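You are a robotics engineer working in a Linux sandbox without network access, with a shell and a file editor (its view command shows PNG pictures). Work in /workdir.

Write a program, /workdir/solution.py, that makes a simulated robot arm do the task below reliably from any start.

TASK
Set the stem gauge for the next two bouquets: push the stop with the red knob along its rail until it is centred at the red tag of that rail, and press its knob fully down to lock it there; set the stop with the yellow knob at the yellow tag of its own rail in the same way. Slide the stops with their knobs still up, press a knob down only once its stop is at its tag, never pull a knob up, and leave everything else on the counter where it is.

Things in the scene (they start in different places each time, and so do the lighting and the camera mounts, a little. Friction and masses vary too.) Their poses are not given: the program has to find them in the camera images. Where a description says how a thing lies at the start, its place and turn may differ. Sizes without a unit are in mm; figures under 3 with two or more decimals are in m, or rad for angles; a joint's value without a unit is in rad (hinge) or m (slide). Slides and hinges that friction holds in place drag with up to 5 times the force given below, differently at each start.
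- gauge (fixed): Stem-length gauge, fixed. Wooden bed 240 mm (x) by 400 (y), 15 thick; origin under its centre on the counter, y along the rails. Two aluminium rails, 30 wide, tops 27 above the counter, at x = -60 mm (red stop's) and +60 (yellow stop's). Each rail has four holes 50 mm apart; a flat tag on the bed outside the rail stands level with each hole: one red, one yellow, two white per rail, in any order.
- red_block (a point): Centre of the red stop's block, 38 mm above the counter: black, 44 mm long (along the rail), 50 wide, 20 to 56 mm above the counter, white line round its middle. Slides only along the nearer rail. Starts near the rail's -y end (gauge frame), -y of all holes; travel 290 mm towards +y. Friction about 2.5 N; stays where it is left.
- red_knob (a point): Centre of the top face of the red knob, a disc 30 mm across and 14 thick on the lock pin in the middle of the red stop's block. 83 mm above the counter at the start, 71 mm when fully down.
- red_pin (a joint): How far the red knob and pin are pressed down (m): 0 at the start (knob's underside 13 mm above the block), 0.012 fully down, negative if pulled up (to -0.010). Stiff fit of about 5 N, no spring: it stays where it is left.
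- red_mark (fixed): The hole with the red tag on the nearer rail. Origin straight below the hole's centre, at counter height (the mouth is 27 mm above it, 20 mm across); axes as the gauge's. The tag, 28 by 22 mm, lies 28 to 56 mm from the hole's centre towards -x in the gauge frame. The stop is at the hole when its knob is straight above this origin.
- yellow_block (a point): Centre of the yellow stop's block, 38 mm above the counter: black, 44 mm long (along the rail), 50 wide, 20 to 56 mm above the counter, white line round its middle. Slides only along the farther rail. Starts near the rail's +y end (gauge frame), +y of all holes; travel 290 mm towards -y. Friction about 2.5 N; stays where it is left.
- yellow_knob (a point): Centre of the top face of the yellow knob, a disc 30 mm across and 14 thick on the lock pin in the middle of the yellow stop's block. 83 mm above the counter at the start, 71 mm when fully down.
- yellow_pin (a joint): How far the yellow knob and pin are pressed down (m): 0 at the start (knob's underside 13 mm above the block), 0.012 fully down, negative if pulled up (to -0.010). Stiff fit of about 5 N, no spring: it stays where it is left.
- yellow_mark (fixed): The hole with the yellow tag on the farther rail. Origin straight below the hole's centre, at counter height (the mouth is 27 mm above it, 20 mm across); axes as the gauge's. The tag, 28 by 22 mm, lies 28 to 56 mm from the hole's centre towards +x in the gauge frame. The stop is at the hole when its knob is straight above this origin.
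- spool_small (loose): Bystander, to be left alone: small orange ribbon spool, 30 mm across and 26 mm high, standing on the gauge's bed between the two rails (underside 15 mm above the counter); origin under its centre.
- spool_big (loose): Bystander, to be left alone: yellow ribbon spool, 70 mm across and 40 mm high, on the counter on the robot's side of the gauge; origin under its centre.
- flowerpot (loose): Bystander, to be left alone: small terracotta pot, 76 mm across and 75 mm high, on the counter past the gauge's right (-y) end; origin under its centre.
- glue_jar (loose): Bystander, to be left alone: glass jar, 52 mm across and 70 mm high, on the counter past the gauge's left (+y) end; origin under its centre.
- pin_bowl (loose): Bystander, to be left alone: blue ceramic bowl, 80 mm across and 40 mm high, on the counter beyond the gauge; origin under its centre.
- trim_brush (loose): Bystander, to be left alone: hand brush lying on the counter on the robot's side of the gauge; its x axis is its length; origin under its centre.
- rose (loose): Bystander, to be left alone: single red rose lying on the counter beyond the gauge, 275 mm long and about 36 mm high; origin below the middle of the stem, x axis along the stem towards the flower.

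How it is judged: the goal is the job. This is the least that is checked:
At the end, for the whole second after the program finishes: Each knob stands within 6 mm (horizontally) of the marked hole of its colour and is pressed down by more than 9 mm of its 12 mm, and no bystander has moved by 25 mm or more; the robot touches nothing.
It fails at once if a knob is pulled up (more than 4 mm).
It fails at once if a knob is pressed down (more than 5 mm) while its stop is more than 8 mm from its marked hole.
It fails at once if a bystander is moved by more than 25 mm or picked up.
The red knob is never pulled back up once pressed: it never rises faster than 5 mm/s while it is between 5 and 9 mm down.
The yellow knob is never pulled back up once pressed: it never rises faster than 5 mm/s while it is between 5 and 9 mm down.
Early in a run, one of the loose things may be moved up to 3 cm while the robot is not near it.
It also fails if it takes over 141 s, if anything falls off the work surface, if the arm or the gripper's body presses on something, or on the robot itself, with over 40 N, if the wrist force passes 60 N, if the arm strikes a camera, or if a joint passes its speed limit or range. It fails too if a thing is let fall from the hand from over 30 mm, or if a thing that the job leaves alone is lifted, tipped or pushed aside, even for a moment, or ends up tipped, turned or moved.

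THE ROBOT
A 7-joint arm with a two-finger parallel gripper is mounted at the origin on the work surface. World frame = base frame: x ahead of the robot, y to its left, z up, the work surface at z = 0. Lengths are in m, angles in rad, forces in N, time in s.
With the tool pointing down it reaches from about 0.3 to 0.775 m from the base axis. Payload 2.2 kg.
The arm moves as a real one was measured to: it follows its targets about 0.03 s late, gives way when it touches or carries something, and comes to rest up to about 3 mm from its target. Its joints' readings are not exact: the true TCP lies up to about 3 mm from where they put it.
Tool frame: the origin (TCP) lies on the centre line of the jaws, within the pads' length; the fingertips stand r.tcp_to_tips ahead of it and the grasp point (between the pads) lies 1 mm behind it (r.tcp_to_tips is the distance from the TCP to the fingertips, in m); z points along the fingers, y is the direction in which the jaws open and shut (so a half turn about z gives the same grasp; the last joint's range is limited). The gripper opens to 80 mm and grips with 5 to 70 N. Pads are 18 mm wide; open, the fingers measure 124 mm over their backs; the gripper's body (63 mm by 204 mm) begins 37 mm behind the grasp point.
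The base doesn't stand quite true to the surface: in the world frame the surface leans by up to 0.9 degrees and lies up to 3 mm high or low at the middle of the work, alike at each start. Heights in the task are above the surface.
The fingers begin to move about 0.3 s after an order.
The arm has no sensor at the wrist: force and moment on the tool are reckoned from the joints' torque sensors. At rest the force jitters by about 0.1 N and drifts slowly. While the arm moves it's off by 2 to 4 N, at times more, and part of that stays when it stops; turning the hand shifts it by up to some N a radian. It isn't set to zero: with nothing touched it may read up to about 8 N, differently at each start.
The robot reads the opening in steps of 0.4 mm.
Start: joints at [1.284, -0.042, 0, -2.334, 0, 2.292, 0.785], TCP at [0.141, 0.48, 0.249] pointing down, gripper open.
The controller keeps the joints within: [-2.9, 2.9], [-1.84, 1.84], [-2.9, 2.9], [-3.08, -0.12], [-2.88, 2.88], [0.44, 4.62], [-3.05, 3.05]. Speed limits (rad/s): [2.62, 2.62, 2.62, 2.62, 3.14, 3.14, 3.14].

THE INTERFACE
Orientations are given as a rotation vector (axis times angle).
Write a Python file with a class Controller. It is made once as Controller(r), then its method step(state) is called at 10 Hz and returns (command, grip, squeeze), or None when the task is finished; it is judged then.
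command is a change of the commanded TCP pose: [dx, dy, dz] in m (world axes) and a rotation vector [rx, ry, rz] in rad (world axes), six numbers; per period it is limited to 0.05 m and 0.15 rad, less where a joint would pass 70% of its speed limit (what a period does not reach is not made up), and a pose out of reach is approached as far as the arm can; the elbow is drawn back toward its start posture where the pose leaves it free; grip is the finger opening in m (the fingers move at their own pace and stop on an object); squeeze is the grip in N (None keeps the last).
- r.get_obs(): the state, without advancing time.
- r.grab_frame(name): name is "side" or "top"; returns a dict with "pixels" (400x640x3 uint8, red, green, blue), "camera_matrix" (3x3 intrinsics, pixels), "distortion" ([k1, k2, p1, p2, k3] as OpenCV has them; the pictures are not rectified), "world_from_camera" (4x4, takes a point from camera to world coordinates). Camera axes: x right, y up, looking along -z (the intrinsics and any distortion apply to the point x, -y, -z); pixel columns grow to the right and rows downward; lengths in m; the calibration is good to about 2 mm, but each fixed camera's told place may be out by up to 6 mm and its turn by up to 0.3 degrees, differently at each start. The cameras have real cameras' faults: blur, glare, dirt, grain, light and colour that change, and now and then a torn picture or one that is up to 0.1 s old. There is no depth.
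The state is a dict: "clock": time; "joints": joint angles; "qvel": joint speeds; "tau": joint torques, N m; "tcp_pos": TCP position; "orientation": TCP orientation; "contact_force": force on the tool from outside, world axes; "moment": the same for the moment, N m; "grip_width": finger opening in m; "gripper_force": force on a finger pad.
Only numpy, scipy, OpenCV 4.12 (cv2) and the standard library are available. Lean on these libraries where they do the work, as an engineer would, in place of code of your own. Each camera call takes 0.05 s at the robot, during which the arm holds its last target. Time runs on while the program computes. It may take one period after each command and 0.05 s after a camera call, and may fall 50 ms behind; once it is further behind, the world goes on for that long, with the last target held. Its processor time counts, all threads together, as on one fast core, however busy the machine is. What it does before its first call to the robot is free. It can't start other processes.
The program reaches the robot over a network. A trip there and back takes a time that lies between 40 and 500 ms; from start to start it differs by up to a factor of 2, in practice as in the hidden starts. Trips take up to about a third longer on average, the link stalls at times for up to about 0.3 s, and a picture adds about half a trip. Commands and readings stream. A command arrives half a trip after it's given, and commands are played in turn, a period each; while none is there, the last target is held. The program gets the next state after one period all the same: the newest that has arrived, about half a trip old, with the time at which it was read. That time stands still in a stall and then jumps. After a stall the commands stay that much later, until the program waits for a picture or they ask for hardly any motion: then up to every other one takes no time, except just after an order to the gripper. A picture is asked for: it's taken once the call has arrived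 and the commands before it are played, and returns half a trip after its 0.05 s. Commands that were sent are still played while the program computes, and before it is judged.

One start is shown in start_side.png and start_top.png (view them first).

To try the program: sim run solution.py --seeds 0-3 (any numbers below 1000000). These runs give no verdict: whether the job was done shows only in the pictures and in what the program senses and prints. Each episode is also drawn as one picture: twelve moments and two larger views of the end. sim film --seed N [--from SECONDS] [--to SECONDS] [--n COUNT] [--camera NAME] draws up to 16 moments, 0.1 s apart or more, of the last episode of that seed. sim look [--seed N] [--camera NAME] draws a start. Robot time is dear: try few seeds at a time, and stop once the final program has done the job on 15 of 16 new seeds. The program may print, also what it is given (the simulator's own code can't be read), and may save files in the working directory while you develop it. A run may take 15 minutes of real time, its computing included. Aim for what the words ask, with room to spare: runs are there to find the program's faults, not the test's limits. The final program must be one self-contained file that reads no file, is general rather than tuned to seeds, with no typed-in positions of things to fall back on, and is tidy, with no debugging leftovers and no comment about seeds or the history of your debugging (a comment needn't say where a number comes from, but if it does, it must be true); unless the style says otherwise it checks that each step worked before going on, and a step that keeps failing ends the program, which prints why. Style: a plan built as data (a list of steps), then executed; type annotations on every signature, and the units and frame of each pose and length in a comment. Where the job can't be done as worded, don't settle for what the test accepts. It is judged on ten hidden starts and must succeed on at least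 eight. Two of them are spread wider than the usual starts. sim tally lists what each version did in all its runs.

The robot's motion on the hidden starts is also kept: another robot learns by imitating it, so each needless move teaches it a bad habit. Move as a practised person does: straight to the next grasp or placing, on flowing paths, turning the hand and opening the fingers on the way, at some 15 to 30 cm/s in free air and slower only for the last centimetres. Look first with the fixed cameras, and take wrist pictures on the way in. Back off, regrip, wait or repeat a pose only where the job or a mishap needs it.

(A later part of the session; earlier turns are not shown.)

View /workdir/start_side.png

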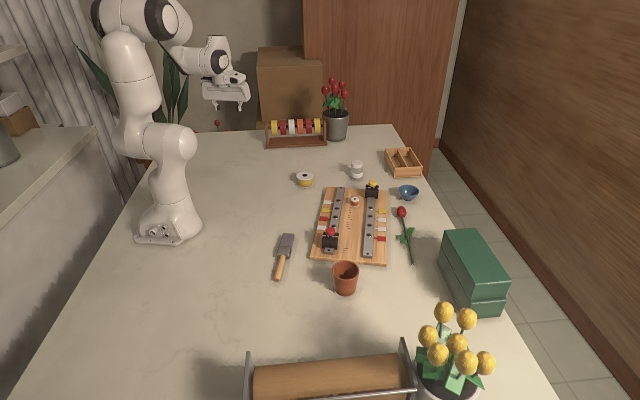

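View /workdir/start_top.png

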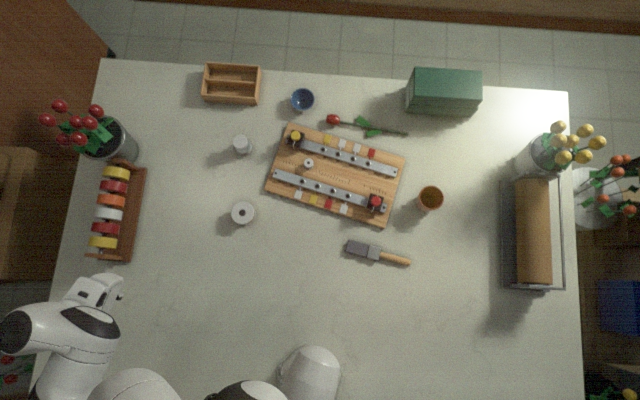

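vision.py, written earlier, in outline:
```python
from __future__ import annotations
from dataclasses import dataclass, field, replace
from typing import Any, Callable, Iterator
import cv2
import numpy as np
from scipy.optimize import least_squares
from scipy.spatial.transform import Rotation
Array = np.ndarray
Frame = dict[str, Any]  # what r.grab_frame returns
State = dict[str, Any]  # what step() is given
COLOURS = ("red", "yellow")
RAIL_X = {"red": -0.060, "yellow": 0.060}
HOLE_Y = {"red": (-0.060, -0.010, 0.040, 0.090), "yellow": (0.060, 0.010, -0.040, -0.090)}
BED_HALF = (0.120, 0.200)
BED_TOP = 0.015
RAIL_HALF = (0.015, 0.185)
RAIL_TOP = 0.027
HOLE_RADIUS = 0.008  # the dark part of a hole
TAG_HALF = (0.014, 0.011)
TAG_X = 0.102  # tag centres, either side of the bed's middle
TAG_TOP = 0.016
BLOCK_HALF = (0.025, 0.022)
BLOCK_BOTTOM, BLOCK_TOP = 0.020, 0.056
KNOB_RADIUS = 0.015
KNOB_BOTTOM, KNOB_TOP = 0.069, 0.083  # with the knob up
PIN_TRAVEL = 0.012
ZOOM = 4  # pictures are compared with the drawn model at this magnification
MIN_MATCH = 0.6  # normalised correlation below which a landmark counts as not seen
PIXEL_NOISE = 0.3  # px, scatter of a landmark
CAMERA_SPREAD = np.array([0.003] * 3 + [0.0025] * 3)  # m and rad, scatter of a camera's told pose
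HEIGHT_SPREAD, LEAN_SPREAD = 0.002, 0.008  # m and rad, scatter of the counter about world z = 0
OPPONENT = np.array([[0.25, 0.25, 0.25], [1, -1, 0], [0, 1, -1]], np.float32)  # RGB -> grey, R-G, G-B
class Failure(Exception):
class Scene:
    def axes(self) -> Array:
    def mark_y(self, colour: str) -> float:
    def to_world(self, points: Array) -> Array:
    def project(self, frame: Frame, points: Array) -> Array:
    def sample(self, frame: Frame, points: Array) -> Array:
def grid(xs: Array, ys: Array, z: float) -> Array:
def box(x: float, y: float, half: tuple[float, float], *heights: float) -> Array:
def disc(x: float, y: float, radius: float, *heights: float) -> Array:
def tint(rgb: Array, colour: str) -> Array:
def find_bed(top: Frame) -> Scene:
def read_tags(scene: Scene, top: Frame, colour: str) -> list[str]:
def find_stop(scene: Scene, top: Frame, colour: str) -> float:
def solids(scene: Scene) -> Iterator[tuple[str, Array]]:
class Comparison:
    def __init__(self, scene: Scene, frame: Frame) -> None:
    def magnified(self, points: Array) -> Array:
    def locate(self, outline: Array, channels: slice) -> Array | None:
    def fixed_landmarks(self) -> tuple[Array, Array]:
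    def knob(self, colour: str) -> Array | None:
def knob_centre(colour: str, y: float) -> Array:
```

```bash
cd /workdir; cat > control.py <<'E'

def timed_path(corners, speeds, accel=0.6, rounding=0.04):
    pts=[corners[0]]; lim=[speeds[0]]
    for i in range(1,len(corners)):
        a,b=corners[i-1],corners[i]
        if i==len(corners)-1:
            for t in np.linspace(0,1,100)[1:]: pts.append(start+(b-start)*t if i>1 else a+(b-a)*t); lim.append(speeds[i-1])
        else:
            c=corners[i+1]
            p=b+(a-b)*min(0.5,rounding/np.linalg.norm(a-b)); q=b+(c-b)*min(0.5,rounding/np.linalg.norm(c-b))
            s0=pts[-1]
            for t in np.linspace(0,1,100)[1:]: pts.append(s0+(p-s0)*t); lim.append(speeds[i-1])
            for t in np.linspace(0,1,30)[1:]: pts.append((1-t)**2*p+2*t*(1-t)*b+t*t*q); lim.append(speeds[i-1]*(1-t)+t*speeds[i])
            start=q
    pts=np.array(pts); v=np.array(lim); ds=np.linalg.norm(np.diff(pts,axis=0),axis=1)+1e-9
    v[0]=v[-1]=0
    for i in range(len(ds)): v[i+1]=min(v[i+1],np.sqrt(v[i]**2+2*accel*ds[i]))
    for i in range(len(ds))[::-1]: v[i]=min(v[i],np.sqrt(v[i+1]**2+2*accel*ds[i]))
    t=np.r_[0,np.cumsum(2*ds/(v[1:]+v[:-1]))]
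    ts=np.linspace(0,t[-1],int(np.ceil(t[-1]/0.1))+1)[1:]
    return np.stack([np.interp(ts,t,pts[:,k]) for k in range(3)],1)

class Controller:
    def __init__(s,r):
        s.r=r; s.state=r.get_obs(); s.pos=s.state['tcp_pos'].copy(); s.rot=Rotation.from_rotvec(s.state['orientation'])
        s.grip=0.072; s.sq=30; s.g=s.run(); s.tag=''
    def grab(s,n): return dict(s.r.grab_frame(n),name=n)
    def step(s,state):
        s.state=state
        return next(s.g,None)
    def send(s,p,rot=None):
        rot=rot or s.rot
        d=np.r_[p-s.pos,(rot*s.rot.inv()).as_rotvec()]; s.pos=p; s.rot=rot
        return d,s.grip,s.sq
    def move(s,corners,speeds,rot=None):
        P=timed_path([s.pos]+corners,speeds); r0=s.rot; d=((rot or r0)*r0.inv()).as_rotvec()
        for i,p in enumerate(P):
            u=min(1,(i+1)/len(P)/0.7); u=u*u*(3-2*u)
            yield s.send(p,Rotation.from_rotvec(d*u)*r0)
    def wait(s,n):
        for i in range(n): yield s.send(s.pos)
    def run(s):
        sc=s.scene=survey([s.grab('top'),s.grab('side')]); tips=s.r.tcp_to_tips
        A=sc.axes; rot=Rotation.from_matrix(np.c_[A[:,1],A[:,0],-A[:,2]])
        W=lambda x,y,z: sc.to_world([x,y,z+tips])
        for c in COLOURS:
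            x=RAIL_X[c]; y=sc.stop_y[c]; m=sc.mark_y(c)
            s.tag='approach'; s.grip=0.072
            yield from s.move(([s.pos+[0,0,0.05]] if c=='yellow' else [])+[W(x,y,0.13),W(x,y,0.047)],([0.15] if c=='yellow' else [])+[0.28,0.1],rot)
            yield from s.wait(6)
            s.tag='grasp'; s.grip=0.04
            yield from s.wait(14)
            s.tag='slide'; p0=s.state['tcp_pos'].copy()
            yield from s.move([s.pos+A[:,1]*(m-y)],[0.12])
            yield from s.wait(10)
            s.tag='trim'
            e=(m-y)-(s.state['tcp_pos']-p0)@A[:,1]; print(c,'residual',e)
            yield from s.move([s.pos+A[:,1]*e],[0.12])
            yield from s.wait(10)
            print(c,'residual',(m-y)-(s.state['tcp_pos']-p0)@A[:,1])
            here=s.state['tcp_pos'].copy()
            s.tag='release'; s.grip=0.068
            yield from s.wait(10)
            s.tag='rise'
            yield from s.move([here+A[:,2]*0.05],[0.15])
            s.grip=0
            yield from s.wait(1)
            for n in ('side','top'):
                f=s.grab(n); t=replace(sc,stop_y={**sc.stop_y,c:m}); v=Comparison(t,f); px=v.knob(c)
                print(n,v.score,None if px is None else px-t.project(f,knob_centre(c,m)))
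            sc=t
            yield from s.wait(5)
            s.tag='press'; f0=s.state['contact_force'][2]
            for i in range(60):
                if s.state['contact_force'][2]-f0>30: break
                yield s.send(s.pos-A[:,2]*0.0015)
            yield from s.wait(8)
            s.tag='lift'
            yield from s.move([here+A[:,2]*0.05],[0.1])
        yield from s.wait(5)
E
cat > devtail.py <<'E'

import pickle as _pk, time as _tm
_C=Controller
class Controller(_C):
    def __init__(s,r):
        s._log=[]; s._fr=[]; s._name='/workdir/logs/%d.pkl'%_tm.time_ns()
        class P:
            tcp_to_tips=r.tcp_to_tips
            def get_obs(_): return r.get_obs()
            def grab_frame(_,n):
                f=r.grab_frame(n); s._fr.append((n,f)); return f
        _C.__init__(s,P())
    def step(s,st):
        out=_C.step(s,st)
        s._log.append((getattr(s,'tag',''),st,np.array(s.pos),None if out is None else out[1]))
        if out is None:
            fin=[(n,s.r.grab_frame(n)) for n in FINAL]
            _pk.dump(dict(log=s._log,frames=s._fr,scene=s.scene.__dict__ if getattr(s,'scene',None) else None),open(s._name,'wb'))
        return out
FINAL=()
E
mkdir -p logs; cat vision.py control.py devtail.py > dev.py; sim run dev.py --seeds 0-1
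cat > pl.py <<'E'
import pickle,glob,sys,numpy as np
from vision import *
np.set_printoptions(precision=1,suppress=True,linewidth=200,floatmode='fixed')
d=pickle.load(open(sorted(glob.glob('logs/*.pkl'))[int(sys.argv[1])],'rb')); sc=Scene(**d['scene']); A=sc.axes
f0=d['log'][0][1]['contact_force']
for tag,st,pos,g in d['log']:
    if len(sys.argv)>2 and not any(a in tag for a in sys.argv[2:]): continue
    print('%-8s %5.2f'%(tag,st['clock']),(pos-sc.origin)@A*1e3-[0,0,8],(st['tcp_pos']-sc.origin)@A*1e3-[0,0,8],(st['contact_force']-f0)@A,g,'%.1f %.0f'%(st['grip_width']*1e3,st['gripper_force']))
E
python3 pl.py 0
```

```text
seed 0: ran (36.8 s, 0.42 s of it while the program computed)
  peaks (forces smoothed over 0.04 s; joint_speed as a share of its limit): {'wrist_N': 52.27, 'joint_speed': 0.4}
  printed:
    red residual 0.0001879651643780511
    red residual 0.00014989710137972012
    side 0.9713810682296753 [0.2471397  0.22765166]
    top 0.17315931618213654 None
    yellow residual 2.1145169010958198e-05
    yellow residual 1.8004918447334095e-05
    side 0.9748842716217041 [0.10990176 0.07592782]
    top 0.08495260030031204 None
seed 1: ran (36.36 s, 0.47 s of it while the program computed)
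  peaks (forces smoothed over 0.04 s; joint_speed as a share of its limit): {'wrist_N': 49.42, 'joint_speed': 0.38}
  printed:
    red residual 7.584026837521851e-05
    red residual 4.5201141714606985e-05
    side 0.9667152166366577 [0.23416086 0.1745012 ]
    top 0.3383902311325073 None
    yellow residual -0.0004648575112927711
    yellow residual -0.0004549558136758003
    side 0.9032949209213257 [-0.12922271  0.33161739]
    top 0.5154159069061279 None
seed 0 drawn, picture: /workdir/pics/film_12_0.png
seed 1 drawn, picture: /workdir/pics/film_12_1.png
2 run
approach  0.00 [-210.2  494.4  244.0] [-211.1  498.5  244.7] [0.0 0.0 0.0] 0.072 80.6 0
approach  1.73 [-208.5  487.3  242.7] [-211.1  498.5  244.7] [0.2 0.1 0.2] 0.072 80.6 0
approach  1.85 [-205.1  473.6  240.1] [-211.1  498.5  244.7] [0.1 0.1 0.2] 0.072 80.6 0
approach  1.93 [-200.5  454.3  236.6] [-211.1  498.5  244.7] [-0.2 -0.1  0.1] 0.072 80.6 0
approach  2.00 [-194.5  429.7  232.1] [-211.1  498.5  244.7] [-0.0 -0.1  0.1] 0.072 80.6 0
approach  2.15 [-188.2  403.4  227.3] [-210.7  497.6  244.5] [-0.6  1.1  0.2] 0.072 80.6 0
approach  2.24 [-181.9  377.2  222.5] [-208.9  492.9  243.1] [0.4 1.5 0.3] 0.072 80.6 0
approach  2.35 [-175.5  350.9  217.7] [-205.5  481.1  240.8] [ 1.1  2.1 -0.5] 0.072 80.6 0
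approach  2.45 [-169.2  324.6  212.9] [-201.2  463.3  237.9] [ 1.0  2.3 -0.2] 0.072 75.1 0
approach  2.54 [-162.9  298.4  208.1] [-196.4  443.5  234.6] [0.6 2.4 0.1] 0.072 72.3 0
approach  2.64 [-156.5  272.1  203.2] [-190.3  418.3  229.8] [0.9 2.0 0.4] 0.072 71.9 0
approach  2.74 [-150.2  245.8  198.4] [-183.6  390.5  224.7] [ 0.9  0.9 -0.9] 0.072 71.9 0
approach  2.85 [-143.8  219.6  193.6] [-176.9  361.8  219.6] [1.3 1.0 0.6] 0.072 71.9 0
approach  2.94 [-137.5  193.3  188.8] [-172.5  342.6  216.1] [ 0.9  1.3 -0.1] 0.072 71.9 0
approach  3.05 [-131.2  167.0  184.0] [-167.7  322.5  212.2] [2.0 3.5 0.4] 0.072 71.9 0
approach  3.13 [-124.8  140.8  179.2] [-162.1  298.2  208.2] [2.4 2.2 0.2] 0.072 71.9 0
approach  3.24 [-118.5  114.5  174.4] [-155.2  265.9  203.7] [ 2.5  0.8 -0.8] 0.072 71.9 0
approach  3.35 [-112.1   88.2  169.6] [-149.2  239.4  198.7] [1.7 2.3 0.1] 0.072 71.9 0
approach  3.44 [-105.8   62.0  164.8] [-143.9  216.3  193.5] [1.7 2.3 0.5] 0.072 71.9 0
approach  3.55 [-99.5  35.7 160.0] [-137.0  186.4  188.2] [ 4.4  2.0 -0.7] 0.072 71.9 0
approach  3.64 [-93.1   9.4 155.1] [-131.2  162.1  184.2] [ 2.8  1.4 -0.5] 0.072 71.9 0
approach  3.73 [-86.8 -16.8 150.3] [-125.6  138.6  179.9] [ 3.4  2.5 -0.6] 0.072 71.9 0
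approach  3.85 [-80.5 -43.1 145.5] [-118.3  108.1  174.1] [3.3 2.4 0.2] 0.072 71.9 0
approach  3.95 [-74.1 -69.4 140.7] [-112.0   81.7  169.3] [3.3 2.5 0.4] 0.072 71.9 0
approach  4.03 [-67.9 -95.4 135.7] [-106.8   59.9  165.4] [ 3.1  3.8 -0.4] 0.072 71.9 0
approach  4.15 [ -63.1 -115.0  125.3] [-99.4  29.1 159.8] [3.4 3.1 0.3] 0.072 71.9 0
approach  4.24 [ -60.8 -124.4  111.0] [-93.6   4.5 155.3] [3.7 2.9 0.0] 0.072 71.9 0
approach  4.34 [ -60.1 -127.4   98.2] [-87.5 -21.6 150.3] [ 2.5  4.1 -0.8] 0.072 71.9 0
approach  4.43 [ -60.0 -127.9   87.7] [-81.7 -45.5 145.9] [ 3.0  2.5 -0.8] 0.072 71.9 0
approach  4.53 [ -60.0 -127.9   77.9] [-75.5 -71.7 141.2] [ 3.2  3.2 -0.6] 0.072 71.9 0
approach  4.64 [ -60.0 -127.9   68.1] [-69.0 -99.4 135.5] [3.3 1.5 1.8] 0.072 71.9 0
approach  4.74 [ -60.0 -127.9   58.3] [ -64.5 -119.0  125.7] [4.8 0.6 1.6] 0.072 71.9 0
approach  4.83 [ -60.0 -127.9   49.9] [ -62.6 -126.9  111.2] [4.1 0.9 1.6] 0.072 71.9 0
approach  4.93 [ -60.0 -127.9   47.0] [ -60.9 -127.8   96.0] [ 3.2  1.7 -0.3] 0.072 71.9 0
approach  5.05 [ -60.0 -127.9   47.0] [ -60.4 -126.5   84.7] [3.8 2.5 1.0] 0.072 71.9 0
approach  5.15 [ -60.0 -127.9   47.0] [ -60.8 -126.9   76.9] [4.4 2.5 2.4] 0.072 71.9 0
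approach  5.20 [ -60.0 -127.9   47.0] [ -60.9 -127.2   72.2] [4.4 2.4 1.9] 0.072 71.9 0
approach  5.33 [ -60.0 -127.9   47.0] [ -60.8 -127.0   57.9] [4.0 3.0 0.7] 0.072 71.9 0
approach  5.43 [ -60.0 -127.9   47.0] [ -60.5 -126.8   49.0] [3.0 1.7 0.4] 0.072 71.9 0
approach  5.55 [ -60.0 -127.9   47.0] [ -60.3 -127.4   45.5] [3.1 2.3 0.7] 0.072 71.9 0
grasp     5.62 [ -60.0 -127.9   47.0] [ -59.6 -127.9   46.4] [2.8 2.4 0.8] 0.04 71.9 0
grasp     5.73 [ -60.0 -127.9   47.0] [ -59.2 -127.9   47.0] [2.7 2.5 0.9] 0.04 71.9 0
grasp     5.84 [ -60.0 -127.9   47.0] [ -59.3 -127.7   46.5] [2.7 2.0 0.7] 0.04 71.9 0
grasp     5.94 [ -60.0 -127.9   47.0] [ -59.5 -127.7   46.4] [2.5 2.5 0.8] 0.04 71.9 0
grasp     6.04 [ -60.0 -127.9   47.0] [ -59.4 -127.8   46.6] [2.6 2.3 0.7] 0.04 71.9 0
grasp     6.14 [ -60.0 -127.9   47.0] [ -59.3 -127.8   46.7] [2.4 2.5 0.6] 0.04 71.9 0
grasp     6.25 [ -60.0 -127.9   47.0] [ -59.3 -127.8   46.6] [2.5 2.7 0.7] 0.04 71.9 0
grasp     6.33 [ -60.0 -127.9   47.0] [ -59.3 -127.8   46.6] [2.4 3.0 0.6] 0.04 71.9 0
grasp     6.45 [ -60.0 -127.9   47.0] [ -59.2 -127.8   46.6] [2.3 2.7 0.6] 0.04 69.9 0
grasp     6.55 [ -60.0 -127.9   47.0] [ -59.2 -127.9   46.6] [2.5 2.6 0.6] 0.04 61.2 0
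grasp     6.65 [ -60.0 -127.9   47.0] [ -59.1 -127.9   46.6] [2.5 2.9 0.6] 0.04 51.4 0
grasp     6.73 [ -60.0 -127.9   47.0] [ -58.8 -127.7   46.6] [3.4 2.2 0.0] 0.04 49.8 30
grasp     6.84 [ -60.0 -127.9   47.0] [ -58.8 -127.7   46.6] [3.6 2.4 0.4] 0.04 49.8 30
grasp     6.95 [ -60.0 -127.9   47.0] [ -58.8 -127.7   46.7] [4.0 2.5 0.4] 0.04 49.8 30
slide     7.03 [ -60.0 -125.1   47.0] [ -58.8 -127.7   46.7] [3.9 2.4 0.5] 0.04 49.8 30
slide     7.15 [ -60.0 -116.9   47.0] [ -58.8 -127.7   46.7] [3.6 2.4 0.7] 0.04 49.8 30
slide     7.25 [ -60.0 -105.4   47.0] [ -58.8 -127.7   46.7] [3.3 2.6 0.7] 0.04 49.8 30
slide     7.34 [-60.0 -93.9  47.0] [ -58.8 -127.7   46.7] [3.6 2.8 0.7] 0.04 49.8 30
slide     7.45 [-60.0 -82.5  47.0] [ -58.8 -127.7   46.7] [3.3 2.6 0.7] 0.04 49.8 30
slide     7.53 [-60.0 -71.0  47.0] [ -58.7 -127.7   46.7] [3.0 1.8 0.2] 0.04 49.8 30
slide     7.62 [-60.0 -62.7  47.0] [ -58.7 -127.4   46.7] [ 3.4 -0.7  0.3] 0.04 49.8 30
slide     7.73 [-60.0 -60.0  47.0] [ -58.7 -120.6   46.7] [ 4.7 -3.1  0.6] 0.04 49.8 30
slide     7.82 [-60.0 -60.0  47.0] [ -58.8 -110.3   46.6] [ 3.5 -2.7  0.7] 0.04 49.8 30
slide     7.95 [-60.0 -60.0  47.0] [-58.8 -92.5  46.6] [ 3.3 -2.9  0.4] 0.04 49.8 30
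slide     8.05 [-60.0 -60.0  47.0] [-58.9 -81.5  46.6] [ 3.4 -1.9  0.4] 0.04 49.8 30
slide     8.13 [-60.0 -60.0  47.0] [-58.9 -72.8  46.6] [ 4.3 -1.6  0.5] 0.04 49.8 30
slide     8.23 [-60.0 -60.0  47.0] [-58.9 -63.6  46.6] [ 4.4  0.3 -0.6] 0.04 49.8 30
slide     8.34 [-60.0 -60.0  47.0] [-59.0 -59.9  46.6] [ 4.4 -0.4 -0.5] 0.04 49.8 30
slide     8.45 [-60.0 -60.0  47.0] [-59.0 -59.9  46.6] [4.2 1.1 0.2] 0.04 49.8 30
slide     8.53 [-60.0 -60.0  47.0] [-59.0 -59.9  46.6] [4.1 1.0 0.5] 0.04 49.8 30
slide     8.63 [-60.0 -60.0  47.0] [-59.0 -59.9  46.6] [4.1 1.2 0.4] 0.04 49.8 30
slide     8.75 [-60.0 -60.0  47.0] [-59.0 -59.9  46.6] [4.3 1.0 0.3] 0.04 49.8 30
trim      8.84 [-60.0 -59.9  47.0] [-59.0 -59.9  46.6] [4.4 1.1 0.3] 0.04 49.8 30
trim      8.94 [-60.0 -59.9  47.0] [-59.0 -59.9  46.6] [4.2 1.0 0.4] 0.04 49.8 30
trim      9.05 [-60.0 -59.9  47.0] [-59.0 -59.9  46.6] [4.4 1.0 0.2] 0.04 49.8 30
trim      9.14 [-60.0 -59.9  47.0] [-59.0 -59.9  46.6] [4.7 1.0 0.2] 0.04 49.8 30
trim      9.20 [-60.0 -59.9  47.0] [-59.0 -59.9  46.6] [4.5 1.1 0.0] 0.04 49.8 30
trim      9.32 [-60.0 -59.9  47.0] [-59.0 -59.9  46.6] [4.4 1.1 0.2] 0.04 49.8 30
trim      9.43 [-60.0 -59.9  47.0] [-59.0 -59.9  46.6] [4.6 0.9 0.1] 0.04 49.8 30
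trim      9.54 [-60.0 -59.9  47.0] [-59.0 -59.9  46.6] [4.5 0.9 0.0] 0.04 49.8 30
trim      9.65 [-60.0 -59.9  47.0] [-59.0 -59.9  46.6] [4.4 0.9 0.1] 0.04 49.8 30
trim      9.75 [-60.0 -59.9  47.0] [-59.0 -59.9  46.6] [4.4 0.9 0.4] 0.04 49.8 30
trim      9.83 [-60.0 -59.9  47.0] [-58.9 -59.9  46.6] [4.4 1.0 0.2] 0.04 49.8 30
release   9.92 [-60.0 -59.9  47.0] [-58.9 -59.9  46.6] [4.1 0.9 0.2] 0.068 49.8 30
release  10.03 [-60.0 -59.9  47.0] [-58.9 -59.9  46.6] [4.4 1.0 0.2] 0.068 49.8 30
release  10.14 [-60.0 -59.9  47.0] [-58.9 -59.9  46.6] [4.2 0.9 0.2] 0.068 49.8 30
release  10.24 [-60.0 -59.9  47.0] [-58.9 -59.9  46.6] [4.3 1.0 0.3] 0.068 49.8 30
release  10.33 [-60.0 -59.9  47.0] [-58.9 -59.9  46.6] [4.3 1.1 0.1] 0.068 49.8 30
release  10.44 [-60.0 -59.9  47.0] [-58.9 -59.9  46.6] [4.4 0.9 0.4] 0.068 49.8 30
release  10.53 [-60.0 -59.9  47.0] [-58.9 -59.9  46.6] [4.0 1.2 0.2] 0.068 49.8 30
release  10.62 [-60.0 -59.9  47.0] [-58.9 -59.9  46.6] [4.2 1.0 0.3] 0.068 49.8 30
release  10.73 [-60.0 -59.9  47.0] [-58.9 -59.9  46.6] [3.4 1.1 0.6] 0.068 51.0 0
release  10.84 [-60.0 -59.9  47.0] [-59.0 -60.0  46.6] [3.4 1.0 0.4] 0.068 60.0 0
rise     10.95 [-59.9 -59.9  49.8] [-59.0 -59.9  46.6] [3.5 1.2 0.6] 0.068 67.2 0
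rise     11.01 [-59.8 -59.9  58.2] [-59.0 -59.9  46.6] [3.4 1.2 0.4] 0.068 67.5 0
rise     11.13 [-59.5 -59.9  71.8] [-59.0 -59.9  46.6] [3.6 1.2 0.7] 0.068 67.9 0
rise     11.25 [-59.2 -59.9  85.4] [-59.0 -59.9  46.6] [3.5 1.2 0.6] 0.068 67.9 0
rise     11.34 [-59.0 -59.9  93.8] [-59.0 -59.9  46.6] [3.3 1.1 0.3] 0.068 67.9 0
rise     11.43 [-58.9 -59.9  96.6] [-58.9 -59.9  46.7] [3.3 1.3 0.1] 0.068 67.9 0
rise     11.54 [-58.9 -59.9  96.6] [-58.2 -60.3  49.1] [ 3.7  1.7 -1.2] 0 67.9 0
rise     11.62 [-58.9 -59.9  96.6] [-57.8 -60.4  54.6] [ 3.2  2.0 -2.4] 0 67.9 0
rise     13.06 [-58.9 -59.9  96.6] [-58.6 -59.5  97.0] [3.5 1.2 0.4] 0 0.8 0
rise     13.20 [-58.9 -59.9  96.6] [-58.6 -59.5  97.0] [3.6 1.0 0.4] 0 0.4 0
rise     13.30 [-58.9 -59.9  96.6] [-58.6 -59.5  97.0] [3.7 1.4 0.5] 0 0.4 0
rise     13.41 [-58.9 -59.9  96.6] [-58.6 -59.5  97.0] [3.6 1.1 0.3] 0 0.4 0
press    13.50 [-58.9 -59.9  95.1] [-58.6 -59.5  97.0] [3.6 1.2 0.5] 0 0.4 0
press    13.58 [-58.9 -59.9  93.6] [-58.6 -59.5  97.0] [3.5 1.2 0.4] 0 0.4 0
press    13.71 [-58.9 -59.9  92.1] [-58.6 -59.5  97.0] [3.7 1.1 0.4] 0 0.4 0
press    13.80 [-58.9 -59.9  90.6] [-58.6 -59.5  97.0] [3.9 1.3 0.4] 0 0.4 0
press    13.91 [-58.9 -59.9  89.1] [-58.6 -59.5  97.0] [3.8 1.1 0.3] 0 0.4 0
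press    13.98 [-58.9 -59.9  87.6] [-58.6 -59.5  97.0] [3.9 1.2 0.6] 0 0.4 0
press    14.11 [-58.9 -59.9  86.1] [-58.8 -59.4  95.7] [3.8 1.2 0.9] 0 0.4 0
press    14.20 [-58.9 -59.9  84.6] [-58.9 -59.4  93.9] [4.4 1.7 0.7] 0 0.4 0
press    14.27 [-58.9 -59.9  83.1] [-58.9 -59.4  92.8] [4.2 1.7 0.8] 0 0.4 0
press    14.41 [-58.9 -59.9  81.6] [-59.0 -59.3  91.0] [3.5 2.2 0.8] 0 0.4 0
press    14.50 [-58.9 -59.9  80.1] [-59.1 -59.3  89.6] [3.4 2.5 0.5] 0 0.4 0
press    14.61 [-58.9 -59.9  78.6] [-59.2 -59.2  87.8] [3.8 2.4 0.6] 0 0.4 0
press    14.70 [-58.9 -59.9  77.1] [-59.3 -59.2  86.4] [4.2 2.3 0.7] 0 0.4 0
press    14.81 [-58.9 -59.9  75.6] [-59.2 -59.2  84.9] [3.9 2.1 0.6] 0 0.4 0
press    14.88 [-58.9 -59.9  74.1] [-59.2 -59.2  83.8] [4.2 2.7 0.5] 0 0.4 0
press    14.99 [-58.9 -59.9  72.6] [-59.1 -59.3  83.5] [2.4 3.6 4.6] 0 0.4 2
press    15.09 [-58.9 -59.9  71.1] [-59.1 -59.3  83.5] [1.4 3.6 7.8] 0 0.4 3
press    15.20 [-58.9 -59.9  69.6] [-59.1 -59.3  83.4] [ 0.6  3.9 11.2] 0 0.4 5
press    15.31 [-58.9 -59.9  68.1] [-59.1 -59.3  83.1] [ 0.4  4.2 12.3] 0 0.4 6
press    15.39 [-58.9 -59.9  66.6] [-59.2 -59.3  81.8] [ 0.4  3.9 12.4] 0 0.4 6
press    15.49 [-58.9 -59.9  65.1] [-59.2 -59.3  79.8] [ 0.5  3.4 12.4] 0 0.4 6
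press    15.60 [-58.9 -59.9  63.6] [-59.2 -59.3  78.0] [-0.0  3.3 11.9] 0 0.4 6
press    15.71 [-58.9 -59.9  62.1] [-59.2 -59.3  76.6] [-0.2  3.8 11.9] 0 0.4 6
press    15.77 [-58.9 -59.9  60.6] [-59.2 -59.3  75.8] [ 0.2  4.1 11.9] 0 0.4 6
press    15.91 [-58.9 -59.9  59.1] [-59.2 -59.3  73.6] [-0.3  4.8 11.6] 0 0.4 6
press    15.96 [-58.9 -59.9  57.6] [-59.2 -59.3  72.8] [-0.7  4.5 11.9] 0 0.4 6
press    16.10 [-58.9 -59.9  56.1] [-59.1 -59.4  71.3] [-3.7  5.0 18.2] 0 0.4 9
press    16.20 [-58.9 -59.9  54.6] [-59.2 -59.4  71.3] [-3.8  5.0 18.1] 0 0.4 9
press    16.30 [-58.9 -59.9  53.1] [-59.2 -59.4  71.2] [-3.9  5.1 21.0] 0 0.4 10
press    16.40 [-58.9 -59.9  51.6] [-59.3 -59.6  71.1] [-4.9  4.8 24.1] 0 0.4 12
press    16.48 [-58.9 -59.9  50.1] [-59.3 -59.9  71.0] [-5.8  4.9 26.8] 0 0.4 13
press    16.58 [-58.9 -59.9  48.6] [-59.3 -60.2  71.0] [-6.5  5.2 29.9] 0 0.4 15
press    16.70 [-58.9 -59.9  48.6] [-59.3 -60.6  70.9] [-8.0  5.6 33.9] 0 0.4 16
press    16.80 [-58.9 -59.9  48.6] [-59.3 -60.9  70.8] [-8.9  5.5 36.9] 0 0.4 18
press    16.90 [-58.9 -59.9  48.6] [-59.3 -61.2  70.7] [-9.4  5.5 39.7] 0 0.4 19
press    16.98 [-58.9 -59.9  48.6] [-59.3 -61.4  70.6] [-10.5   5.5  41.9] 0 0.4 21
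press    17.09 [-58.9 -59.9  48.6] [-59.4 -61.8  70.6] [-11.7   5.5  45.7] 0 0.4 23
press    17.21 [-58.9 -59.9  48.6] [-59.4 -62.1  70.5] [-11.9   6.2  47.9] 0 0.4 24
press    17.30 [-58.9 -59.9  48.6] [-59.4 -62.2  70.5] [-12.1   6.2  47.9] 0 0.4 24
press    17.39 [-58.9 -59.9  48.6] [-59.4 -62.2  70.5] [-11.9   5.8  48.0] 0 0.4 24
lift     17.48 [-58.9 -59.9  51.2] [-59.4 -62.2  70.5] [-12.0   6.2  48.0] 0 0.4 24
lift     17.59 [-58.9 -59.9  58.8] [-59.4 -62.2  70.5] [-11.8   6.0  47.9] 0 0.4 24
lift     17.69 [-58.9 -59.9  68.0] [-59.4 -62.2  70.5] [-11.8   6.1  47.7] 0 0.4 24
lift     17.80 [-58.9 -59.9  77.2] [-59.4 -62.2  70.5] [-12.1   6.2  47.8] 0 0.4 24
lift     17.91 [-58.9 -59.9  86.5] [-59.4 -62.2  70.5] [-11.8   6.0  48.0] 0 0.4 24
lift     17.98 [-58.9 -59.9  94.0] [-59.3 -62.2  70.5] [-12.1   6.1  47.5] 0 0.4 23
lift     18.11 [-58.9 -59.9  96.6] [-59.2 -62.4  70.7] [-10.3   5.3  38.2] 0 0.4 19
approach 18.21 [-58.9 -59.9  99.6] [-59.1 -62.4  71.1] [-5.0  2.5 19.9] 0.072 0.4 10
approach 18.31 [-58.8 -59.9 108.5] [-59.0 -62.3  71.7] [1.9 1.4 0.7] 0.072 0.4 0
approach 18.38 [-58.5 -59.9 122.6] [-57.9 -60.5  73.7] [ 2.4  3.1 -1.0] 0.072 0.4 0
approach 18.50 [-54.1 -53.8 137.9] [-56.3 -59.7  86.2] [ 3.2  2.6 -0.4] 0.072 0.4 0
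approach 18.60 [-41.3 -35.6 143.8] [-57.0 -60.0  97.0] [3.8 1.8 0.4] 0.072 0.4 0
approach 18.68 [-25.7 -13.0 142.0] [-57.7 -59.8  99.3] [4.4 1.7 0.2] 0.072 0.4 0
approach 18.77 [ -9.9   9.9 139.8] [-58.3 -59.5  98.8] [ 4.3  1.4 -1.3] 0.072 0.4 0
approach 18.90 [  5.9  32.7 137.6] [-57.0 -60.0 106.5] [ 3.5  0.9 -2.1] 0.072 0.4 0
approach 19.00 [ 21.7  55.5 135.4] [-56.3 -59.8 123.3] [ 3.3  0.6 -1.1] 0.072 2.0 0
approach 19.11 [ 37.4  78.4 133.2] [-52.2 -53.3 142.6] [ 1.4 -1.7  1.2] 0.072 11.5 0
approach 19.20 [ 50.6  97.4 126.2] [-40.7 -34.5 148.8] [ 2.7 -0.5  2.5] 0.072 20.1 0
approach 19.31 [ 57.5 107.3 112.5] [-22.3  -3.8 143.4] [ 4.4  2.3 -0.2] 0.072 31.2 0
approach 19.41 [ 59.7 110.5  99.2] [ -5.9  19.2 137.6] [ 3.0  1.1 -1.3] 0.072 41.1 0
approach 19.48 [ 60.0 111.0  88.4] [  4.3  32.2 136.6] [ 2.9  0.2 -0.4] 0.072 47.8 0
approach 19.59 [ 60.0 111.0  78.5] [ 21.9  57.8 136.4] [2.6 1.1 0.3] 0.072 59.3 0
approach 19.69 [ 60.0 111.0  68.5] [ 37.6  82.0 134.0] [2.0 2.1 1.2] 0.072 69.1 0
approach 19.80 [ 60.0 111.0  58.6] [ 51.6 103.2 126.1] [4.4 2.6 1.4] 0.072 71.9 0
approach 19.89 [ 60.0 111.0  50.0] [ 57.3 112.0 113.1] [4.4 3.3 0.6] 0.072 71.9 0
approach 19.99 [ 60.0 111.0  47.0] [ 59.4 112.2  97.1] [ 3.7  2.1 -0.2] 0.072 71.9 0
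approach 20.09 [ 60.0 111.0  47.0] [ 59.3 110.5  85.9] [ 3.2  1.6 -0.9] 0.072 71.9 0
approach 20.20 [ 60.0 111.0  47.0] [ 59.2 111.3  77.7] [3.5 2.4 1.6] 0.072 71.9 0
approach 20.31 [ 60.0 111.0  47.0] [ 59.1 111.8  67.4] [ 3.9  2.3 -0.3] 0.072 71.9 0
approach 20.40 [ 60.0 111.0  47.0] [ 59.0 111.4  57.2] [ 3.9  2.3 -0.3] 0.072 71.9 0
approach 20.50 [ 60.0 111.0  47.0] [ 59.2 111.0  48.2] [ 3.5  1.3 -0.6] 0.072 71.9 0
approach 20.59 [ 60.0 111.0  47.0] [ 59.7 111.1  45.2] [3.8 0.8 0.4] 0.072 71.9 0
grasp    20.71 [ 60.0 111.0  47.0] [ 60.9 111.1  46.7] [3.2 0.9 1.5] 0.04 71.9 0
grasp    20.78 [ 60.0 111.0  47.0] [ 61.0 111.1  46.9] [2.7 0.6 1.3] 0.04 71.9 0
grasp    20.91 [ 60.0 111.0  47.0] [ 60.8 111.0  46.8] [2.8 0.8 1.0] 0.04 71.9 0
grasp    21.00 [ 60.0 111.0  47.0] [ 60.8 111.0  46.8] [2.9 0.8 1.2] 0.04 71.9 0
grasp    21.09 [ 60.0 111.0  47.0] [ 60.8 111.1  46.8] [3.0 0.8 1.0] 0.04 71.9 0
grasp    21.21 [ 60.0 111.0  47.0] [ 60.8 111.0  46.8] [3.0 0.6 1.2] 0.04 71.9 0
grasp    21.30 [ 60.0 111.0  47.0] [ 60.8 111.0  46.8] [2.9 0.8 1.0] 0.04 71.9 0
grasp    21.40 [ 60.0 111.0  47.0] [ 60.8 111.0  46.7] [3.1 0.8 0.9] 0.04 71.9 0
grasp    21.49 [ 60.0 111.0  47.0] [ 60.8 111.0  46.7] [2.9 0.8 1.0] 0.04 70.7 0
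grasp    21.59 [ 60.0 111.0  47.0] [ 60.8 111.0  46.7] [3.2 0.7 1.1] 0.04 62.8 0
grasp    21.70 [ 60.0 111.0  47.0] [ 60.8 111.0  46.7] [2.9 0.6 1.2] 0.04 52.1 0
grasp    21.80 [ 60.0 111.0  47.0] [ 60.8 111.0  46.7] [3.7 0.7 0.9] 0.04 49.8 30
grasp    21.89 [ 60.0 111.0  47.0] [ 60.8 111.0  46.7] [3.7 0.6 0.8] 0.04 49.8 30
grasp    21.98 [ 60.0 111.0  47.0] [ 60.8 111.0  46.7] [3.7 0.8 1.2] 0.04 49.8 30
slide    22.11 [ 60.0 108.1  47.0] [ 60.8 111.0  46.7] [3.4 0.7 1.4] 0.04 49.8 30
slide    22.19 [60.0 99.6 47.0] [ 60.8 111.0  46.7] [3.4 0.7 1.6] 0.04 49.8 30
slide    22.31 [60.0 88.0 47.0] [ 60.8 111.0  46.7] [3.2 0.6 1.4] 0.04 49.8 30
slide    22.41 [60.0 76.3 47.0] [ 60.8 111.0  46.7] [3.3 0.8 1.5] 0.04 49.8 30
slide    22.50 [60.0 64.7 47.0] [ 60.8 111.0  46.7] [3.2 0.8 1.6] 0.04 49.8 30
slide    22.60 [60.0 53.0 47.0] [ 60.8 110.9  46.7] [3.2 2.3 1.8] 0.04 49.8 30
slide    22.69 [60.0 41.3 47.0] [ 60.8 110.4  46.7] [4.4 4.8 0.2] 0.04 49.8 30
slide    22.81 [60.0 29.7 47.0] [ 60.8 102.4  46.7] [ 6.3  7.0 -1.5] 0.04 49.8 30
slide    22.89 [60.0 18.0 47.0] [60.8 90.9 46.8] [ 8.0  7.0 -1.8] 0.04 49.8 30
slide    22.99 [60.0  6.3 47.0] [60.8 76.4 46.8] [ 6.6  5.7 -1.7] 0.04 49.8 30
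slide    23.11 [60.0 -5.3 47.0] [60.9 63.7 46.8] [ 6.8  6.6 -1.4] 0.04 49.8 30
slide    23.20 [ 60.0 -17.0  47.0] [60.9 54.3 46.8] [ 7.9  6.9 -1.8] 0.04 49.8 30
slide    23.29 [ 60.0 -28.6  47.0] [60.9 43.5 46.8] [ 7.4  6.0 -1.3] 0.04 49.8 30
slide    23.40 [ 60.0 -37.1  47.0] [61.0 30.2 46.9] [ 7.1  5.5 -2.4] 0.04 49.8 30
slide    23.48 [ 60.0 -40.0  47.0] [61.0 20.4 46.9] [ 7.1  6.5 -1.1] 0.04 49.8 30
slide    23.59 [ 60.0 -40.0  47.0] [61.1  8.2 46.9] [ 7.7  6.7 -1.9] 0.04 49.8 30
slide    23.71 [ 60.0 -40.0  47.0] [61.1 -5.3 46.9] [ 8.1  5.7 -1.8] 0.04 49.8 30
slide    23.80 [ 60.0 -40.0  47.0] [ 61.1 -16.1  47.0] [ 7.4  5.5 -2.0] 0.04 49.8 30
slide    23.91 [ 60.0 -40.0  47.0] [ 61.2 -28.5  47.0] [ 7.8  5.6 -2.3] 0.04 49.8 30
slide    23.96 [ 60.0 -40.0  47.0] [ 61.2 -33.3  47.0] [ 7.9  5.1 -2.3] 0.04 49.8 30
slide    24.11 [ 60.0 -40.0  47.0] [ 61.2 -39.5  47.0] [ 5.9  2.5 -2.8] 0.04 49.8 30
slide    24.18 [ 60.0 -40.0  47.0] [ 61.2 -39.5  47.0] [ 6.2  2.7 -2.4] 0.04 49.8 30
slide    24.29 [ 60.0 -40.0  47.0] [ 61.2 -39.5  47.0] [ 5.9  2.5 -2.6] 0.04 49.8 30
slide    24.41 [ 60.0 -40.0  47.0] [ 61.2 -39.5  47.0] [ 6.1  2.5 -2.7] 0.04 49.8 30
slide    24.50 [ 60.0 -40.0  47.0] [ 61.2 -39.5  47.0] [ 6.1  2.6 -2.7] 0.04 49.8 30
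trim     24.60 [ 60.0 -40.5  47.0] [ 61.2 -39.5  47.0] [ 6.0  2.5 -2.6] 0.04 49.8 30
trim     24.70 [ 60.0 -40.5  47.0] [ 61.2 -39.5  47.0] [ 6.1  2.5 -2.5] 0.04 49.8 30
trim     24.77 [ 60.0 -40.5  47.0] [ 61.2 -39.5  47.0] [ 6.2  2.3 -2.4] 0.04 49.8 30
trim     24.91 [ 60.0 -40.5  47.0] [ 61.2 -39.5  47.0] [ 6.1  2.4 -2.7] 0.04 49.8 30
trim     25.01 [ 60.0 -40.5  47.0] [ 61.2 -39.5  47.0] [ 6.2  2.2 -2.5] 0.04 49.8 30
trim     25.11 [ 60.0 -40.5  47.0] [ 61.2 -39.5  47.0] [ 6.1  2.4 -2.6] 0.04 49.8 30
trim     25.20 [ 60.0 -40.5  47.0] [ 61.2 -39.5  47.0] [ 6.1  2.5 -2.6] 0.04 49.8 30
trim     25.30 [ 60.0 -40.5  47.0] [ 61.2 -39.5  47.0] [ 6.1  2.6 -2.5] 0.04 49.8 30
trim     25.41 [ 60.0 -40.5  47.0] [ 61.2 -39.5  47.0] [ 6.2  2.6 -2.8] 0.04 49.8 30
trim     25.50 [ 60.0 -40.5  47.0] [ 61.2 -39.5  47.0] [ 6.0  2.5 -2.6] 0.04 49.8 30
trim     25.60 [ 60.0 -40.5  47.0] [ 61.2 -39.5  47.0] [ 6.3  2.7 -2.4] 0.04 49.8 30
release  25.70 [ 60.0 -40.5  47.0] [ 61.2 -39.5  47.0] [ 6.2  2.6 -2.5] 0.068 49.8 30
release  25.81 [ 60.0 -40.5  47.0] [ 61.2 -39.5  47.0] [ 6.2  2.8 -2.5] 0.068 49.8 30
release  25.88 [ 60.0 -40.5  47.0] [ 61.2 -39.5  47.0] [ 6.4  2.8 -2.5] 0.068 49.8 30
release  25.99 [ 60.0 -40.5  47.0] [ 61.2 -39.5  47.0] [ 6.2  2.6 -2.4] 0.068 49.8 30
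release  26.11 [ 60.0 -40.5  47.0] [ 61.2 -39.5  47.0] [ 6.1  2.7 -2.5] 0.068 49.8 30
release  26.19 [ 60.0 -40.5  47.0] [ 61.2 -39.5  47.0] [ 6.1  2.7 -2.6] 0.068 49.8 30
release  26.30 [ 60.0 -40.5  47.0] [ 61.2 -39.5  47.0] [ 6.2  2.7 -2.5] 0.068 49.8 30
release  26.39 [ 60.0 -40.5  47.0] [ 61.2 -39.5  47.0] [ 6.2  2.7 -2.5] 0.068 49.8 30
release  26.49 [ 60.0 -40.5  47.0] [ 61.2 -39.5  47.0] [ 3.5  2.9 -0.9] 0.068 51.0 0
release  26.61 [ 60.0 -40.5  47.0] [ 60.7 -40.0  46.9] [ 3.3  2.6 -1.0] 0.068 60.8 0
rise     26.71 [ 60.1 -40.4  49.8] [ 60.7 -40.1  46.9] [ 3.3  2.7 -0.6] 0.068 67.2 0
rise     26.81 [ 60.3 -40.2  58.3] [ 60.7 -40.1  46.9] [ 3.5  2.3 -0.4] 0.068 67.9 0
rise     26.91 [ 60.6 -40.0  72.0] [ 60.7 -40.1  46.9] [ 3.5  2.2 -0.5] 0.068 67.9 0
rise     26.99 [ 61.0 -39.7  85.7] [ 60.7 -40.1  46.9] [ 3.6  2.5 -0.6] 0.068 67.9 0
rise     27.10 [ 61.2 -39.6  94.2] [ 60.7 -40.1  46.9] [ 3.4  2.3 -0.7] 0.068 67.9 0
rise     27.20 [ 61.2 -39.5  97.0] [ 60.7 -40.1  46.9] [ 3.4  2.4 -0.8] 0.068 67.9 0
rise     27.31 [ 61.2 -39.5  97.0] [ 61.3 -40.3  49.2] [ 3.2  2.2 -2.9] 0 67.9 0
rise     27.40 [ 61.2 -39.5  97.0] [ 62.4 -40.6  57.4] [ 4.1  2.7 -3.1] 0 67.9 0
rise     28.91 [ 61.2 -39.5  97.0] [ 61.4 -39.5  97.2] [4.6 1.8 0.0] 0 0.4 0
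rise     29.00 [ 61.2 -39.5  97.0] [ 61.4 -39.5  97.2] [4.8 1.9 0.1] 0 0.4 0
rise     29.10 [ 61.2 -39.5  97.0] [ 61.4 -39.5  97.2] [ 4.7  2.0 -0.2] 0 0.4 0
rise     29.18 [ 61.2 -39.5  97.0] [ 61.4 -39.5  97.2] [4.6 2.0 0.1] 0 0.4 0
press    29.26 [ 61.2 -39.5  95.5] [ 61.4 -39.5  97.2] [ 4.7  1.8 -0.1] 0 0.4 0
press    29.41 [ 61.2 -39.5  94.0] [ 61.4 -39.5  97.2] [ 4.7  2.1 -0.1] 0 0.4 0
press    29.50 [ 61.2 -39.5  92.5] [ 61.4 -39.5  97.2] [ 4.8  2.0 -0.1] 0 0.4 0
press    29.59 [ 61.2 -39.5  91.0] [ 61.4 -39.5  97.2] [ 4.8  1.8 -0.0] 0 0.4 0
press    29.70 [ 61.2 -39.5  89.5] [ 61.4 -39.5  97.2] [ 4.8  2.1 -0.2] 0 0.4 0
press    29.81 [ 61.2 -39.5  88.0] [ 61.4 -39.4  97.1] [4.7 2.0 0.2] 0 0.4 0
press    29.89 [ 61.2 -39.5  86.5] [ 61.3 -39.4  96.1] [4.8 1.7 0.4] 0 0.4 0
press    29.96 [ 61.2 -39.5  85.0] [ 61.2 -39.4  94.8] [4.8 2.1 0.3] 0 0.4 0
press    30.11 [ 61.2 -39.5  83.5] [ 61.1 -39.4  92.0] [3.3 2.2 1.2] 0 0.4 0
press    30.21 [ 61.2 -39.5  82.0] [ 61.1 -39.4  90.8] [4.2 2.5 0.5] 0 0.4 0
press    30.30 [ 61.2 -39.5  80.5] [ 61.0 -39.3  89.5] [4.0 2.7 0.7] 0 0.4 0
press    30.39 [ 61.2 -39.5  79.0] [ 60.9 -39.3  88.1] [4.3 3.1 0.8] 0 0.4 0
press    30.48 [ 61.2 -39.5  77.5] [ 60.8 -39.3  86.8] [5.1 3.1 0.6] 0 0.4 0
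press    30.59 [ 61.2 -39.5  76.0] [ 60.8 -39.3  85.3] [4.7 2.8 0.5] 0 0.4 0
press    30.71 [ 61.2 -39.5  74.5] [ 60.8 -39.3  83.4] [4.7 3.1 0.7] 0 0.4 0
press    30.79 [ 61.2 -39.5  73.0] [ 61.0 -39.4  83.1] [5.2 2.8 1.1] 0 0.4 0
press    30.91 [ 61.2 -39.5  71.5] [ 61.1 -39.4  82.9] [3.0 3.4 6.6] 0 0.4 3
press    31.01 [ 61.2 -39.5  70.0] [ 61.0 -39.4  82.8] [2.2 3.7 8.7] 0 0.4 4
press    31.11 [ 61.2 -39.5  68.5] [ 61.0 -39.4  82.8] [ 1.5  4.1 11.3] 0 0.4 6
press    31.20 [ 61.2 -39.5  67.0] [ 61.0 -39.4  82.5] [ 1.9  4.1 12.4] 0 0.4 6
press    31.31 [ 61.2 -39.5  65.5] [ 61.0 -39.4  80.9] [ 0.8  3.3 12.2] 0 0.4 6
press    31.40 [ 61.2 -39.5  64.0] [ 61.0 -39.4  79.0] [ 0.8  3.1 12.1] 0 0.4 6
press    31.51 [ 61.2 -39.5  62.5] [ 61.0 -39.4  77.3] [ 0.4  3.0 12.3] 0 0.4 6
press    31.61 [ 61.2 -39.5  61.0] [ 61.0 -39.4  76.0] [-0.2  3.4 12.9] 0 0.4 6
press    31.69 [ 61.2 -39.5  59.5] [ 61.0 -39.4  74.8] [-0.0  3.8 12.1] 0 0.4 6
press    31.78 [ 61.2 -39.5  58.0] [ 61.0 -39.4  73.3] [ 0.1  4.0 12.1] 0 0.4 6
press    31.89 [ 61.2 -39.5  56.5] [ 60.9 -39.4  71.6] [-0.1  4.1 12.2] 0 0.4 6
press    32.01 [ 61.2 -39.5  55.0] [ 61.0 -39.4  70.7] [-2.2  4.5 14.7] 0 0.4 7
press    32.10 [ 61.2 -39.5  53.5] [ 61.0 -39.4  70.6] [-3.0  4.9 17.6] 0 0.4 9
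press    32.19 [ 61.2 -39.5  52.0] [ 61.0 -39.4  70.5] [-3.6  5.0 20.2] 0 0.4 10
press    32.30 [ 61.2 -39.5  50.5] [ 60.9 -39.4  70.5] [-4.5  5.5 23.1] 0 0.4 11
press    32.40 [ 61.2 -39.5  49.0] [ 60.9 -39.4  70.4] [-5.0  5.5 25.8] 0 0.4 13
press    32.51 [ 61.2 -39.5  47.5] [ 60.9 -39.4  70.3] [-6.2  5.6 29.4] 0 0.4 14
press    32.60 [ 61.2 -39.5  47.5] [ 60.9 -39.4  70.2] [-7.4  5.5 31.5] 0 0.4 15
press    32.71 [ 61.2 -39.5  47.5] [ 60.9 -39.4  70.1] [-8.5  5.8 34.4] 0 0.4 17
press    32.77 [ 61.2 -39.5  47.5] [ 60.9 -39.5  70.1] [-9.1  5.9 35.9] 0 0.4 18
press    32.91 [ 61.2 -39.5  47.5] [ 60.9 -39.9  69.9] [-10.2   5.6  39.8] 0 0.4 20
press    32.99 [ 61.2 -39.5  47.5] [ 60.8 -40.1  69.9] [-11.1   5.9  42.4] 0 0.4 21
press    33.10 [ 61.2 -39.5  47.5] [ 60.8 -40.4  69.8] [-11.9   5.9  44.0] 0 0.4 22
press    33.21 [ 61.2 -39.5  47.5] [ 60.8 -40.4  69.8] [-11.9   5.8  44.0] 0 0.4 22
press    33.31 [ 61.2 -39.5  47.5] [ 60.8 -40.4  69.8] [-12.0   5.5  44.0] 0 0.4 22
lift     33.40 [ 61.2 -39.5  50.2] [ 60.8 -40.4  69.8] [-12.2   5.8  44.1] 0 0.4 22
lift     33.51 [ 61.2 -39.5  58.1] [ 60.8 -40.4  69.8] [-11.9   5.7  44.0] 0 0.4 22
lift     33.60 [ 61.2 -39.5  67.5] [ 60.8 -40.4  69.8] [-12.1   5.7  44.0] 0 0.4 22
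lift     33.70 [ 61.2 -39.5  77.0] [ 60.8 -40.4  69.8] [-12.1   5.9  43.9] 0 0.4 22
lift     33.81 [ 61.2 -39.5  86.4] [ 60.8 -40.4  69.8] [-11.9   5.5  43.8] 0 0.4 22
lift     33.91 [ 61.2 -39.5  94.3] [ 60.9 -40.4  69.8] [-12.0   5.6  42.7] 0 0.4 21
lift     34.00 [ 61.2 -39.5  97.0] [ 61.0 -40.5  70.1] [-9.9  4.7 35.1] 0 0.4 17
lift     34.10 [ 61.2 -39.5  97.0] [ 61.1 -40.5  70.5] [-5.4  3.5 19.3] 0 0.4 9
lift     34.18 [ 61.2 -39.5  97.0] [ 61.2 -40.6  71.0] [-0.4  1.7  4.3] 0 0.4 2
lift     34.31 [ 61.2 -39.5  97.0] [ 62.9 -40.0  75.5] [ 2.5  2.2 -1.7] 0 0.4 0
lift     34.40 [ 61.2 -39.5  97.0] [ 63.7 -40.0  86.3] [ 3.3  2.4 -0.5] 0 0.4 0
lift     34.51 [ 61.2 -39.5  97.0] [ 63.0 -39.7  98.0] [3.6 1.7 1.0] 0 0.4 0
lift     34.60 [ 61.2 -39.5  97.0] [ 62.4 -39.5  99.7] [4.0 2.1 0.8] None 0.4 0
```

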